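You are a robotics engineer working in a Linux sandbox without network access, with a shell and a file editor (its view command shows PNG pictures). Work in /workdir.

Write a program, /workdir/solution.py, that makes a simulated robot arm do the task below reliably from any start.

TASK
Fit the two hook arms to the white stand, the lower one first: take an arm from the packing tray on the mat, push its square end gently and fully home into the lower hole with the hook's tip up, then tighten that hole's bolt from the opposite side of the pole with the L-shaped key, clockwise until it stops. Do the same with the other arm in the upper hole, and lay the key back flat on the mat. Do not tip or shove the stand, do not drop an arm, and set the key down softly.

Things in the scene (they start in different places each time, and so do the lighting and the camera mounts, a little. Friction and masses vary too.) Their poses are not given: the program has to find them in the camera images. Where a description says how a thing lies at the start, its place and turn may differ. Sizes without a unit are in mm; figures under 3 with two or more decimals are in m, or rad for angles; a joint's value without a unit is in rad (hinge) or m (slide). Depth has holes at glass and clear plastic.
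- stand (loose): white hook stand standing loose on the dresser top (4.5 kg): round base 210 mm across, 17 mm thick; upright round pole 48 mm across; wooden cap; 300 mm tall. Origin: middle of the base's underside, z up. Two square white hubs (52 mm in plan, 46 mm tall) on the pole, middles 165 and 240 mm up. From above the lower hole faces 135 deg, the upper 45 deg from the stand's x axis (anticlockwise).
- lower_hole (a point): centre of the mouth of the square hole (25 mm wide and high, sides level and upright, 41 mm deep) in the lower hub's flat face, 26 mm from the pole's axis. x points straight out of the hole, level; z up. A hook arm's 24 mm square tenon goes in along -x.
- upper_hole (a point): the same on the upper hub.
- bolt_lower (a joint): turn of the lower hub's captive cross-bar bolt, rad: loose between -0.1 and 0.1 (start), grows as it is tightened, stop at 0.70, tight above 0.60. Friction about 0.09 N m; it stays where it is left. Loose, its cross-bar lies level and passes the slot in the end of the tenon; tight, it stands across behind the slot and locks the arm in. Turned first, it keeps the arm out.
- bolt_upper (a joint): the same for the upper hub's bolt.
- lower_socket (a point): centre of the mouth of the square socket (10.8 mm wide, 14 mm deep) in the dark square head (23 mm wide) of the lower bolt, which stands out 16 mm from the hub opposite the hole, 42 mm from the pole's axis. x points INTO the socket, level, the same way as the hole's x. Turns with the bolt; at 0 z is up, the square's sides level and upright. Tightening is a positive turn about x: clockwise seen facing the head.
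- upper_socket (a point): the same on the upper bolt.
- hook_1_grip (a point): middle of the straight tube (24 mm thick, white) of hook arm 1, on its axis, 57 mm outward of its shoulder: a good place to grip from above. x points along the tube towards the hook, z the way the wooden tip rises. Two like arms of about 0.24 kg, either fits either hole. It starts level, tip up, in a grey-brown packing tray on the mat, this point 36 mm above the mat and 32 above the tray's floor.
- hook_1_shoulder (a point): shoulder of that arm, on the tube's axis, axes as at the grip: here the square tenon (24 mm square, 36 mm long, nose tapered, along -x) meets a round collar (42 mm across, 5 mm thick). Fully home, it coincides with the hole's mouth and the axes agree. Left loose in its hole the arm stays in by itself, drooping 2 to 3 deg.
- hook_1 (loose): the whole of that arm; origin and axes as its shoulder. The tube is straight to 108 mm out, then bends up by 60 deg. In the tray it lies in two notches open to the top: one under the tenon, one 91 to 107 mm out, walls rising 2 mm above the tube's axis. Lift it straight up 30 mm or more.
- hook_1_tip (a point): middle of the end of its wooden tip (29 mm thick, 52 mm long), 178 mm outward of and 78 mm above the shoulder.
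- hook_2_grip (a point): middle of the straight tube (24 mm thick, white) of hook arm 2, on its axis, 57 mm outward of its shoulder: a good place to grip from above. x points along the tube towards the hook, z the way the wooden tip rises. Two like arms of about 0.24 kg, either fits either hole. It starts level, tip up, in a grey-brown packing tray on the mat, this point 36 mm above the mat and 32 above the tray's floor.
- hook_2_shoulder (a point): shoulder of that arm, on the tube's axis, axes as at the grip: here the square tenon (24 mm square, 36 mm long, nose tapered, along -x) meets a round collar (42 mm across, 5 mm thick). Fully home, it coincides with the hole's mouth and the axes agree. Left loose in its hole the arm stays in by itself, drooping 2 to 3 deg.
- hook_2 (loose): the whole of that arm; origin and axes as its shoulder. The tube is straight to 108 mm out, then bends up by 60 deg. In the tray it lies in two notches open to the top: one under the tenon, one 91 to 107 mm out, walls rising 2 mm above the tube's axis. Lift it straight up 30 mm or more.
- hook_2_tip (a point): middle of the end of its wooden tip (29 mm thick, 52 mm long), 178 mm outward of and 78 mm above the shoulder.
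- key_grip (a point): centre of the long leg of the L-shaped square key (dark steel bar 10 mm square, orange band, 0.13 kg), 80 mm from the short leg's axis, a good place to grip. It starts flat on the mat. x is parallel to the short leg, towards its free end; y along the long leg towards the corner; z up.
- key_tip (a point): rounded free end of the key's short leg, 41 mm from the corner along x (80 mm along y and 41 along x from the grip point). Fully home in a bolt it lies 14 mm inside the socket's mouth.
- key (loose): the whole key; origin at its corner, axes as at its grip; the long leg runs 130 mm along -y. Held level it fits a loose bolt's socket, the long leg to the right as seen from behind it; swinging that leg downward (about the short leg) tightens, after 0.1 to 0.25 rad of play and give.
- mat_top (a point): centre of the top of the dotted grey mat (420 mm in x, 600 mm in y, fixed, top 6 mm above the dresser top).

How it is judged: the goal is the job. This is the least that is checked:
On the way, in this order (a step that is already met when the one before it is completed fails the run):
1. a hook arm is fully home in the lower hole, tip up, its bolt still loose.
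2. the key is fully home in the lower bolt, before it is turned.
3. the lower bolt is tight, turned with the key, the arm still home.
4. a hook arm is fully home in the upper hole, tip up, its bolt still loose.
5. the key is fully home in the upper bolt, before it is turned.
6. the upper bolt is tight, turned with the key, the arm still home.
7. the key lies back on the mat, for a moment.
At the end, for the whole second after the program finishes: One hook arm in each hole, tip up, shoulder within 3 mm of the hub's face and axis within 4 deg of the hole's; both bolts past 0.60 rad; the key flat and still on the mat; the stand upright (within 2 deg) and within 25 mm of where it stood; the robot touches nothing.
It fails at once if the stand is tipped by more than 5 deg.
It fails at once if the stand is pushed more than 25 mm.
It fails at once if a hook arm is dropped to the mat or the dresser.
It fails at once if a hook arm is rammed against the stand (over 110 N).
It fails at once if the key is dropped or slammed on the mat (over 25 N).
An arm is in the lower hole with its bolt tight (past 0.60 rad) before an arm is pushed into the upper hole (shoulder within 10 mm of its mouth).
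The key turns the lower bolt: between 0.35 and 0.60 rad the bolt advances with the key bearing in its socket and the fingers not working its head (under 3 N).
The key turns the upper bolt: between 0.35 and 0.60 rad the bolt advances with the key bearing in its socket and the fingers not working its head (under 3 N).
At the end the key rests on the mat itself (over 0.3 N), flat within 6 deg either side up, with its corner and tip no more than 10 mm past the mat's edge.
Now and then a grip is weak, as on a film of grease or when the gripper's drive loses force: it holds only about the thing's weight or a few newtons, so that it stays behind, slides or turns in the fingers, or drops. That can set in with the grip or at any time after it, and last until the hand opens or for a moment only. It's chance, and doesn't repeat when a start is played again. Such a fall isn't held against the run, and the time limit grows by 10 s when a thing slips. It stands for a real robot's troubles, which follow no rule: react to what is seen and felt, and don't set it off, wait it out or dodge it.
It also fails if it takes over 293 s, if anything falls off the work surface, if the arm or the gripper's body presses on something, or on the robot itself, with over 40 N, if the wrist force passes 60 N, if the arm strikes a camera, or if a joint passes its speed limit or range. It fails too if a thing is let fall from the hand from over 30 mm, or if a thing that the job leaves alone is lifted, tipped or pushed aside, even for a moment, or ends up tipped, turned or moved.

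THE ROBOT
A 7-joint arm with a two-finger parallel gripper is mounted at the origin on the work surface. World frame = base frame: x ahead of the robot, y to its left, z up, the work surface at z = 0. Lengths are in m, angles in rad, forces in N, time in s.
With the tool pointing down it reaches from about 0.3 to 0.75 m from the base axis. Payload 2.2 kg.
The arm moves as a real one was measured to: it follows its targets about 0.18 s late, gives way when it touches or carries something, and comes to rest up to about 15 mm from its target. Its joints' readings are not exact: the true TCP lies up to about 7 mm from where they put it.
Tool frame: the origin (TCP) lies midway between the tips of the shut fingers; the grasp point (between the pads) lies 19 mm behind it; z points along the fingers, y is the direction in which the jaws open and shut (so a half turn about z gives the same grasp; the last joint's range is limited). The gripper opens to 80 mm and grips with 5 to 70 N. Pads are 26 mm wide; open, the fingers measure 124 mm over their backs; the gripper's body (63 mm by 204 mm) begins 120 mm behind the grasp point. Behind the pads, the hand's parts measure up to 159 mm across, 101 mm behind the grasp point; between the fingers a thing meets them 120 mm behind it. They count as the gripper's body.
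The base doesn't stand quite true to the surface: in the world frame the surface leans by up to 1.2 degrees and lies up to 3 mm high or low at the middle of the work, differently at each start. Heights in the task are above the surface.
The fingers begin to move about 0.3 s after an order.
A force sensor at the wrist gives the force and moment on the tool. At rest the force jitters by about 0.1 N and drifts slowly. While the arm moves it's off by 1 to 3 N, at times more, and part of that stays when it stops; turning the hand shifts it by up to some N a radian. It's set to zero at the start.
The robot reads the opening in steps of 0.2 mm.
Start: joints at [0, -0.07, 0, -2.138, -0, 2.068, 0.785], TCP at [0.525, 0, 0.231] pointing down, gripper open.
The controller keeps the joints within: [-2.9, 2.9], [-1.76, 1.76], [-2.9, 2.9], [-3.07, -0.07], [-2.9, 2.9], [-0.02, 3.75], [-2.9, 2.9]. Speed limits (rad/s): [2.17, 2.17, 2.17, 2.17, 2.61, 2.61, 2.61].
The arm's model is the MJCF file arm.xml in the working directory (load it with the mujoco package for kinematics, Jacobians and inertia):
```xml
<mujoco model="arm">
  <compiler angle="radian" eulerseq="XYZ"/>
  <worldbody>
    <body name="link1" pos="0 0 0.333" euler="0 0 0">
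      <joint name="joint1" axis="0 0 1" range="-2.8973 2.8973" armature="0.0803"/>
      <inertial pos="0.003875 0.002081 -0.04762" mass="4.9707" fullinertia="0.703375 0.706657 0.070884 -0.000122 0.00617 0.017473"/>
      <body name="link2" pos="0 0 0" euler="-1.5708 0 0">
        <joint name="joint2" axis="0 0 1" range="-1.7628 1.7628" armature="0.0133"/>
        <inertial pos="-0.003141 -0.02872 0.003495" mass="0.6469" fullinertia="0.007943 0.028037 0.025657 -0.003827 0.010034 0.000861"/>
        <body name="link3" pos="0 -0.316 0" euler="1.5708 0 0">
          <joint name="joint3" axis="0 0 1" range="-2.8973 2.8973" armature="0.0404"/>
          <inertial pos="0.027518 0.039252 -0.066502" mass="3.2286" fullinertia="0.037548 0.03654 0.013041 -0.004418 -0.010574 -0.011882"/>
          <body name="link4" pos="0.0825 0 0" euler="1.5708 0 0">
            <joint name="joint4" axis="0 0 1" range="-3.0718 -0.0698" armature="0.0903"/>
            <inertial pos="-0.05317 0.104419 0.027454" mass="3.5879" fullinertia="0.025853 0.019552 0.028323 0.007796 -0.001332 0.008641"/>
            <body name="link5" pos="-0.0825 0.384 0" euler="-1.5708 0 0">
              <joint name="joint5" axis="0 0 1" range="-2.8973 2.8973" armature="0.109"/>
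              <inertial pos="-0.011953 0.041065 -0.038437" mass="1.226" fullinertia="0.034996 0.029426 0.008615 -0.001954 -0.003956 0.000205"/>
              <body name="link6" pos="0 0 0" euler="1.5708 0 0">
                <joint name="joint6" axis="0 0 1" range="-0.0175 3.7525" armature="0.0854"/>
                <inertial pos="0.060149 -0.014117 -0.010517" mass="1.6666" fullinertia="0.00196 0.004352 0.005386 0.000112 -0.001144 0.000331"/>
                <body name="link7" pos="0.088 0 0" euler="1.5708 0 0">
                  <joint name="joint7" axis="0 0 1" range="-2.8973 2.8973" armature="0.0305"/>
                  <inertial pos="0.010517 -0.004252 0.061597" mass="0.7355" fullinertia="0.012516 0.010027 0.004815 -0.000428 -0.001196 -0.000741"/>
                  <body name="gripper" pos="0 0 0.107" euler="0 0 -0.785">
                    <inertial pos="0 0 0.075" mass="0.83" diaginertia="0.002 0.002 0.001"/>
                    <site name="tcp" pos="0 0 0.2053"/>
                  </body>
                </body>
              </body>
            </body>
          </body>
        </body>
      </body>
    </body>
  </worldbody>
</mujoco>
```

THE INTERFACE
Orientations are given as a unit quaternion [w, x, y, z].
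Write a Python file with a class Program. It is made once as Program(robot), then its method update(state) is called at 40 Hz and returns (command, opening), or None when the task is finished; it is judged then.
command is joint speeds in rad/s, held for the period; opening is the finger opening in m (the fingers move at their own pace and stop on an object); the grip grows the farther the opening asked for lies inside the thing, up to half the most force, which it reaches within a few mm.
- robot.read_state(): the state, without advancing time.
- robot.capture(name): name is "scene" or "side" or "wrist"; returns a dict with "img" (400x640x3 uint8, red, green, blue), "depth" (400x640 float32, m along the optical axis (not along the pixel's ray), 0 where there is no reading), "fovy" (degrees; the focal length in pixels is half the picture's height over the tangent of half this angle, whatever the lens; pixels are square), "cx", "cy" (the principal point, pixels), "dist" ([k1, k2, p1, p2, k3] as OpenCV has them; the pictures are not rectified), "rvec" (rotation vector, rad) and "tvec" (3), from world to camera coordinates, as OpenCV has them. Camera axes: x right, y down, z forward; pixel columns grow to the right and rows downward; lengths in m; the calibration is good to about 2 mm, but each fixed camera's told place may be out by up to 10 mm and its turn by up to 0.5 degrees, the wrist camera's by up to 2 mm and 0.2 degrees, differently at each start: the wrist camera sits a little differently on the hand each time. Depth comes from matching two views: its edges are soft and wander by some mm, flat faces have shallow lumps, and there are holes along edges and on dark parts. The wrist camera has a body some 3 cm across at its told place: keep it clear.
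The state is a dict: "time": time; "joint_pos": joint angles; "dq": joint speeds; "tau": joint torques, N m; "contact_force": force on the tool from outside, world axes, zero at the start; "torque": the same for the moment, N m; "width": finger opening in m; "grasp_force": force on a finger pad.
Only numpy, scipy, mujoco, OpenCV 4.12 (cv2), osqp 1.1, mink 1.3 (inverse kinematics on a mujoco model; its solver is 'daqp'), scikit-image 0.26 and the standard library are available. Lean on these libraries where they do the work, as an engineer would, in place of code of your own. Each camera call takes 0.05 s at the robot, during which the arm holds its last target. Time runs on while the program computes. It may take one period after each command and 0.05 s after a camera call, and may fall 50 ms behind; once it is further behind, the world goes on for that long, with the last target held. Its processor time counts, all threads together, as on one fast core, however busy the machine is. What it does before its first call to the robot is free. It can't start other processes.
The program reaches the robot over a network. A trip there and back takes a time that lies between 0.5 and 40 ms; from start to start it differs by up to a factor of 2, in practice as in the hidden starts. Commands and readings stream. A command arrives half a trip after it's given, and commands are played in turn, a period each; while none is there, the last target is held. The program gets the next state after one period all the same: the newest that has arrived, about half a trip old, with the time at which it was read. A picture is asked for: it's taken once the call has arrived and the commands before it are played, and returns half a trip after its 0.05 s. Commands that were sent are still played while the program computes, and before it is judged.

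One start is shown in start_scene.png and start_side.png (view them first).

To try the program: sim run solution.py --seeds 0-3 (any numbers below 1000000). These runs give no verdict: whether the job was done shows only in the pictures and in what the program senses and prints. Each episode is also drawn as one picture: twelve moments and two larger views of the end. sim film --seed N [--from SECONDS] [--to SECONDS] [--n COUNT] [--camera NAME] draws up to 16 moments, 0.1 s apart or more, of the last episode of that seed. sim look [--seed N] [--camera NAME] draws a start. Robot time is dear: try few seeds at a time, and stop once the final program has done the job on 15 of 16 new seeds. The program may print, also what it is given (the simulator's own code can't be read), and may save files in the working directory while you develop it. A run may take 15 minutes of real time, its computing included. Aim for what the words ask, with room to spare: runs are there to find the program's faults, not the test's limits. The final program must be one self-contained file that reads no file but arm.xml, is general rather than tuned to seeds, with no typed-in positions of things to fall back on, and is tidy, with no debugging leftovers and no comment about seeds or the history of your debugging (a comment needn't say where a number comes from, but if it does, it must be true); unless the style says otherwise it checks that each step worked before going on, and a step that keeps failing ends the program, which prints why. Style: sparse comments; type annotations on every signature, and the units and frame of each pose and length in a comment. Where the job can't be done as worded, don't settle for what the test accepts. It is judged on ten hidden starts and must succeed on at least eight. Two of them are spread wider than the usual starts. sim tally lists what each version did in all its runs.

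```bash
cd /workdir; ls -la; sim --help; sim run --help; sim film --help; sim look --help; nproc; free -g
```

View /workdir/start_scene.png

View /workdir/start_side.png

```text
total 672
drwxr-xr-x  3 agent agent   4096 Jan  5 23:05 .
drwxr-xr-x 23 root  root    4096 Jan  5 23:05 ..
-rw-r--r--  1 agent agent   2541 Jan  1  1970 arm.xml
drwxr-xr-x  2 agent agent   4096 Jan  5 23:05 pics
-rw-r--r--  1 agent agent 350236 Jan  1  1970 start_scene.png
-rw-r--r--  1 agent agent 316107 Jan  1  1970 start_side.png
usage: sim [-h] {run,look,film,tally} ...

positional arguments:
  {run,look,film,tally}

options:
  -h, --help            show this help message and exit
usage: sim run [-h] [--seeds SEEDS] [--film] program

positional arguments:
  program

options:
  -h, --help     show this help message and exit
  --seeds SEEDS
  --film
usage: sim film [-h] [--seed SEED] [--from START] [--to STOP] [--n N]
                [--camera CAMERA]

options:
  -h, --help       show this help message and exit
  --seed SEED
  --from START
  --to STOP
  --n N
  --camera CAMERA
usage: sim look [-h] [--seed SEED] [--camera CAMERA]

options:
  -h, --help       show this help message and exit
  --seed SEED
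  --camera CAMERA
4
               total        used        free      shared  buff/cache   available
Mem:               7           0           7           0           0           7
Swap:              0           0           0
```

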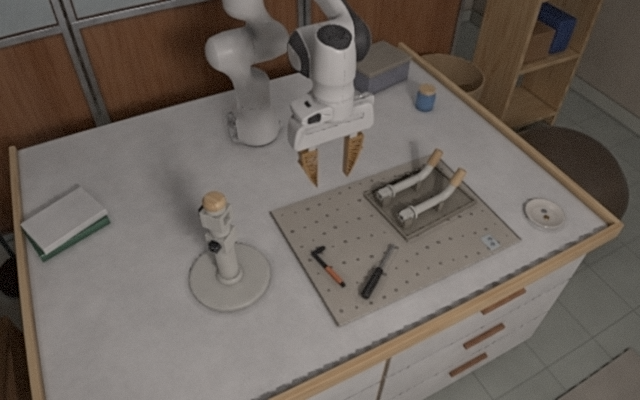

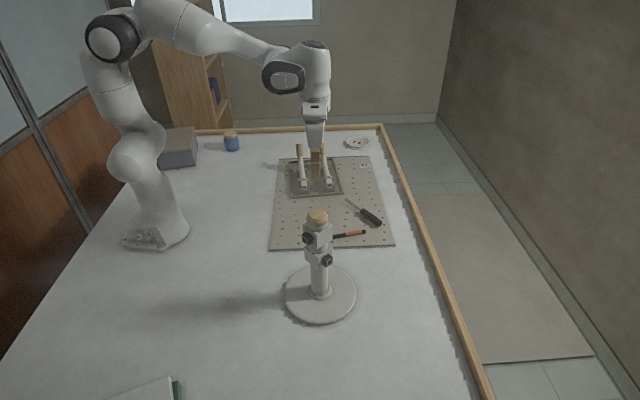

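```bash
cd /workdir; for s in 1 2 3 4 5 6; do sim look --seed $s; done; sim look --seed 1 --camera wrist; ls pics; sim tally; python -c "import matplotlib; print(matplotlib.__version__)"; which python python3; python -V
```

```text
picture: /workdir/pics/look_1.png
picture: /workdir/pics/look_2.png
picture: /workdir/pics/look_3.png
picture: /workdir/pics/look_4.png
picture: /workdir/pics/look_5.png
picture: /workdir/pics/look_6.png
picture: /workdir/pics/look_7.png
look_1.png
look_2.png
look_3.png
look_4.png
look_5.png
look_6.png
look_7.png
no runs yet
/bin/python
/bin/python3
Python 3.13.15
Traceback (most recent call last):
  File "<string>", line 1, in <module>
    import matplotlib; print(matplotlib.__version__)
    ^^^^^^^^^^^^^^^^^
ModuleNotFoundError: No module named 'matplotlib'
```

```bash
cd /workdir; python -c "
import cv2,numpy as np
im=[cv2.imread(f'pics/look_{i}.png') for i in range(1,8)]
print([i.shape for i in im])
cv2.imwrite('pics/m.png',np.vstack([np.hstack(im[i:i+2]) for i in (0,2,4)]))"
```

View /workdir/pics/m.png

View /workdir/pics/look_7.png

```text
[(400, 640, 3), (400, 640, 3), (400, 640, 3), (400, 640, 3), (400, 640, 3), (400, 640, 3), (400, 640, 3)]
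```

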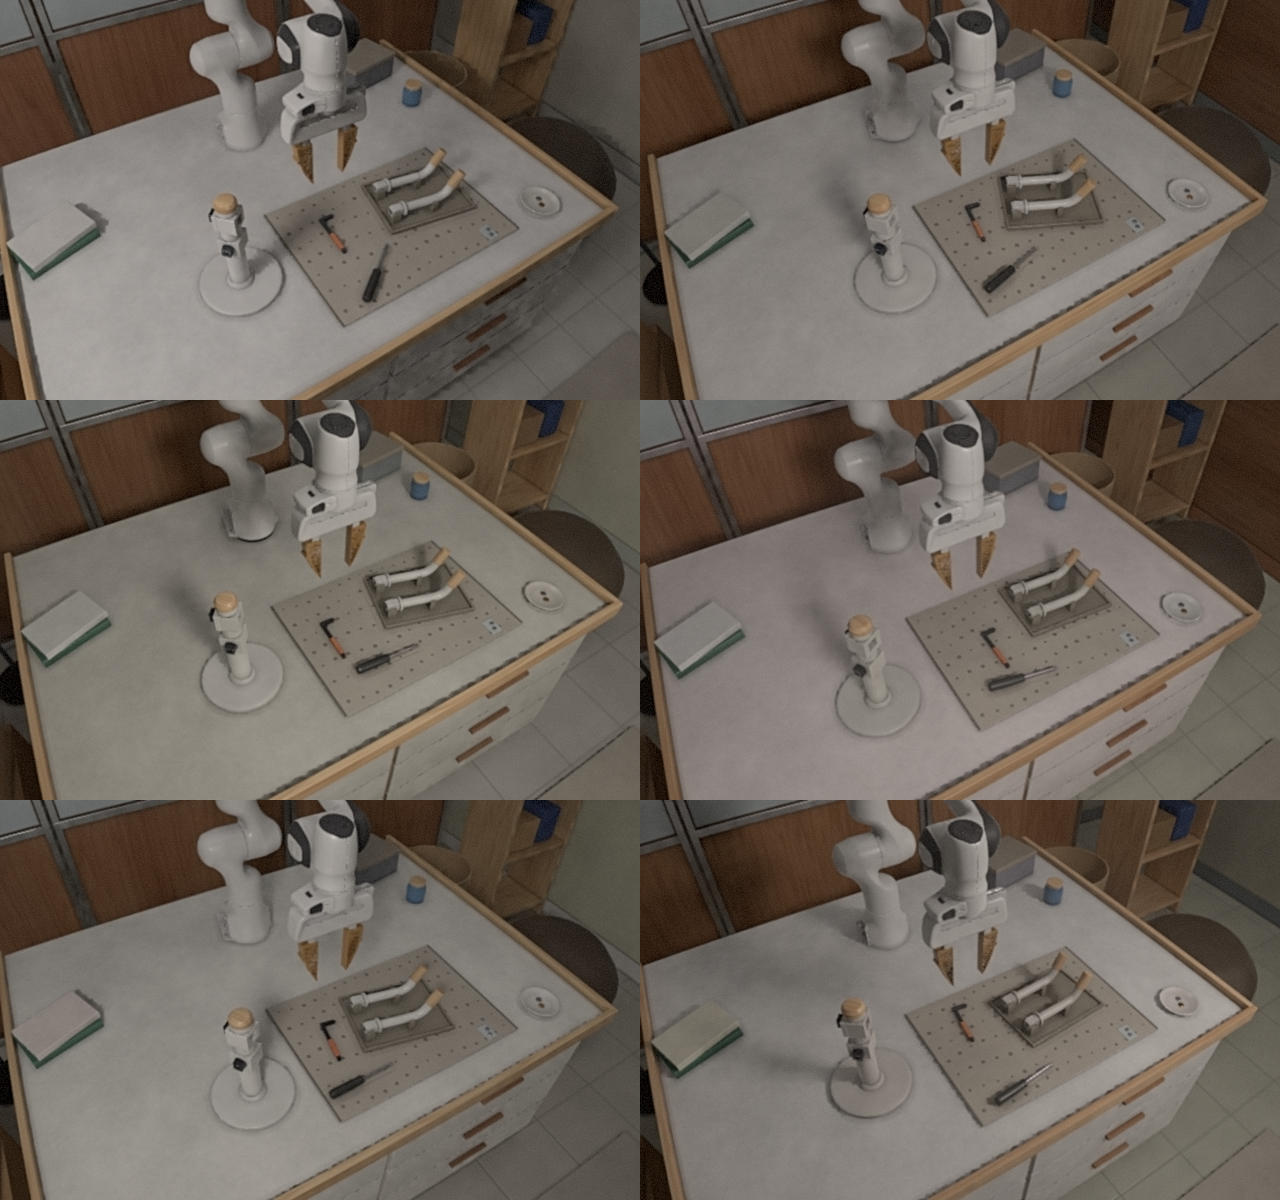

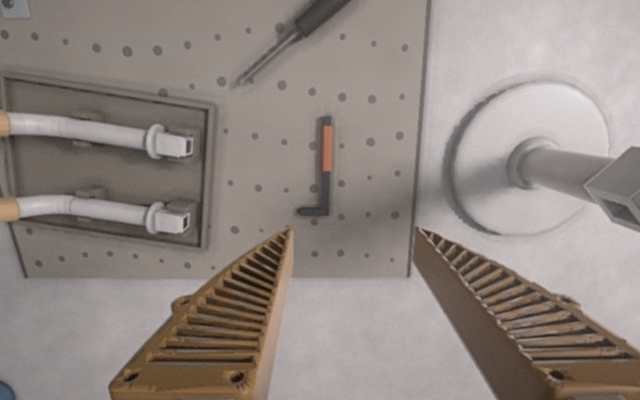

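```bash
cd /workdir; mkdir -p dev data; cat > dev/p0.py <<'E'
import numpy as np, mujoco, pickle
from scipy.spatial.transform import Rotation as Ro
class Program:
    def __init__(s, robot):
        s.m=mujoco.MjModel.from_xml_path('arm.xml'); s.d=mujoco.MjData(s.m)
        s.r=robot; s.st=robot.read_state(); s.qt=np.array(s.st['joint_pos']); s.log=[]; s.caps=[]; s.g=s.run(); s.op=0.08
    def fk(s,q):
        s.d.qpos[:]=q; mujoco.mj_kinematics(s.m,s.d); mujoco.mj_comPos(s.m,s.d)
        J=np.zeros((6,7)); mujoco.mj_jacSite(s.m,s.d,J[:3],J[3:],0)
        return s.d.site_xpos[0].copy(), s.d.site_xmat[0].reshape(3,3).copy(),J
    def cap(s,n):
        c=s.r.capture(n); c['name']=n; c['st']=s.r.read_state(); s.caps.append(c)
    def move(s,p1,R1,T,hold=1.0):
        p0,R0,_=s.fk(s.qt); w=Ro.from_matrix(R1@R0.T).as_rotvec(); n=int(T*40)
        for i in range(1,n+1):
            u=i/n; u=u*u*(3-2*u)
            p,R,J=s.fk(s.qt)
            e=np.r_[p0+(p1-p0)*u-p,Ro.from_matrix(Ro.from_rotvec(w*u).as_matrix()@R0@R.T).as_rotvec()]
            yield np.linalg.pinv(J)@e*40
        for i in range(int(hold*40)): yield np.zeros(7)
    def run(s):
        for n in ('scene','side','wrist'): s.cap(n)
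        p,R,_=s.fk(s.qt); Z=lambda a:Ro.from_euler('z',a,degrees=True).as_matrix(); A=np.array
        yield from s.move(p,R,.2,.5)
        for d in ([.01,0,0],[.01,.01,0],[.01,.01,.01],[0,0,0]):
            yield from s.move(p+d,R,1.5,.5)
        yield from s.move(A([.5,0,.1]),R,1.5); s.cap('wrist')
        yield from s.move(A([.5,.2,.2]),Z(-90)@R,2.5); s.cap('wrist')
        yield from s.move(A([.42,-.1,.22]),Z(-45)@R,2.5); s.cap('wrist')
        yield from s.move(A([.45,-.1,.36]),R,1.5,0)
        yield from s.move(A([.45,-.27,.36]),R,1.5); s.cap('wrist');s.cap('scene');s.cap('side')
        s.op=0
        yield from s.move(A([.45,-.27,.36]),R,1); s.cap('wrist')
    def update(s,st):
        s.st=st
        try: v=next(s.g)
        except StopIteration:
            pickle.dump((s.log,s.caps),open('data/p0.pkl','wb')); return None
        s.qt=s.qt+v/40; s.log.append((st,s.qt.copy())); return v,s.op
E
time sim run dev/p0.py --seeds 1; ls data pics
```

```text
seed 1: ran (26.12 s, 0.05 s of it while the program computed)
  peaks (forces smoothed over 0.04 s; joint_speed as a share of its limit): {'wrist_N': 0.75, 'joint_speed': 0.45}
seed 1 drawn, picture: /workdir/pics/film_1_1.png
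1 run
data:
p0.pkl

pics:
film_1_1.png
look_1.png
look_2.png
look_3.png
look_4.png
look_5.png
look_6.png
look_7.png
m.png

real	0m29.341s
user	0m0.030s
sys	0m0.014s
```

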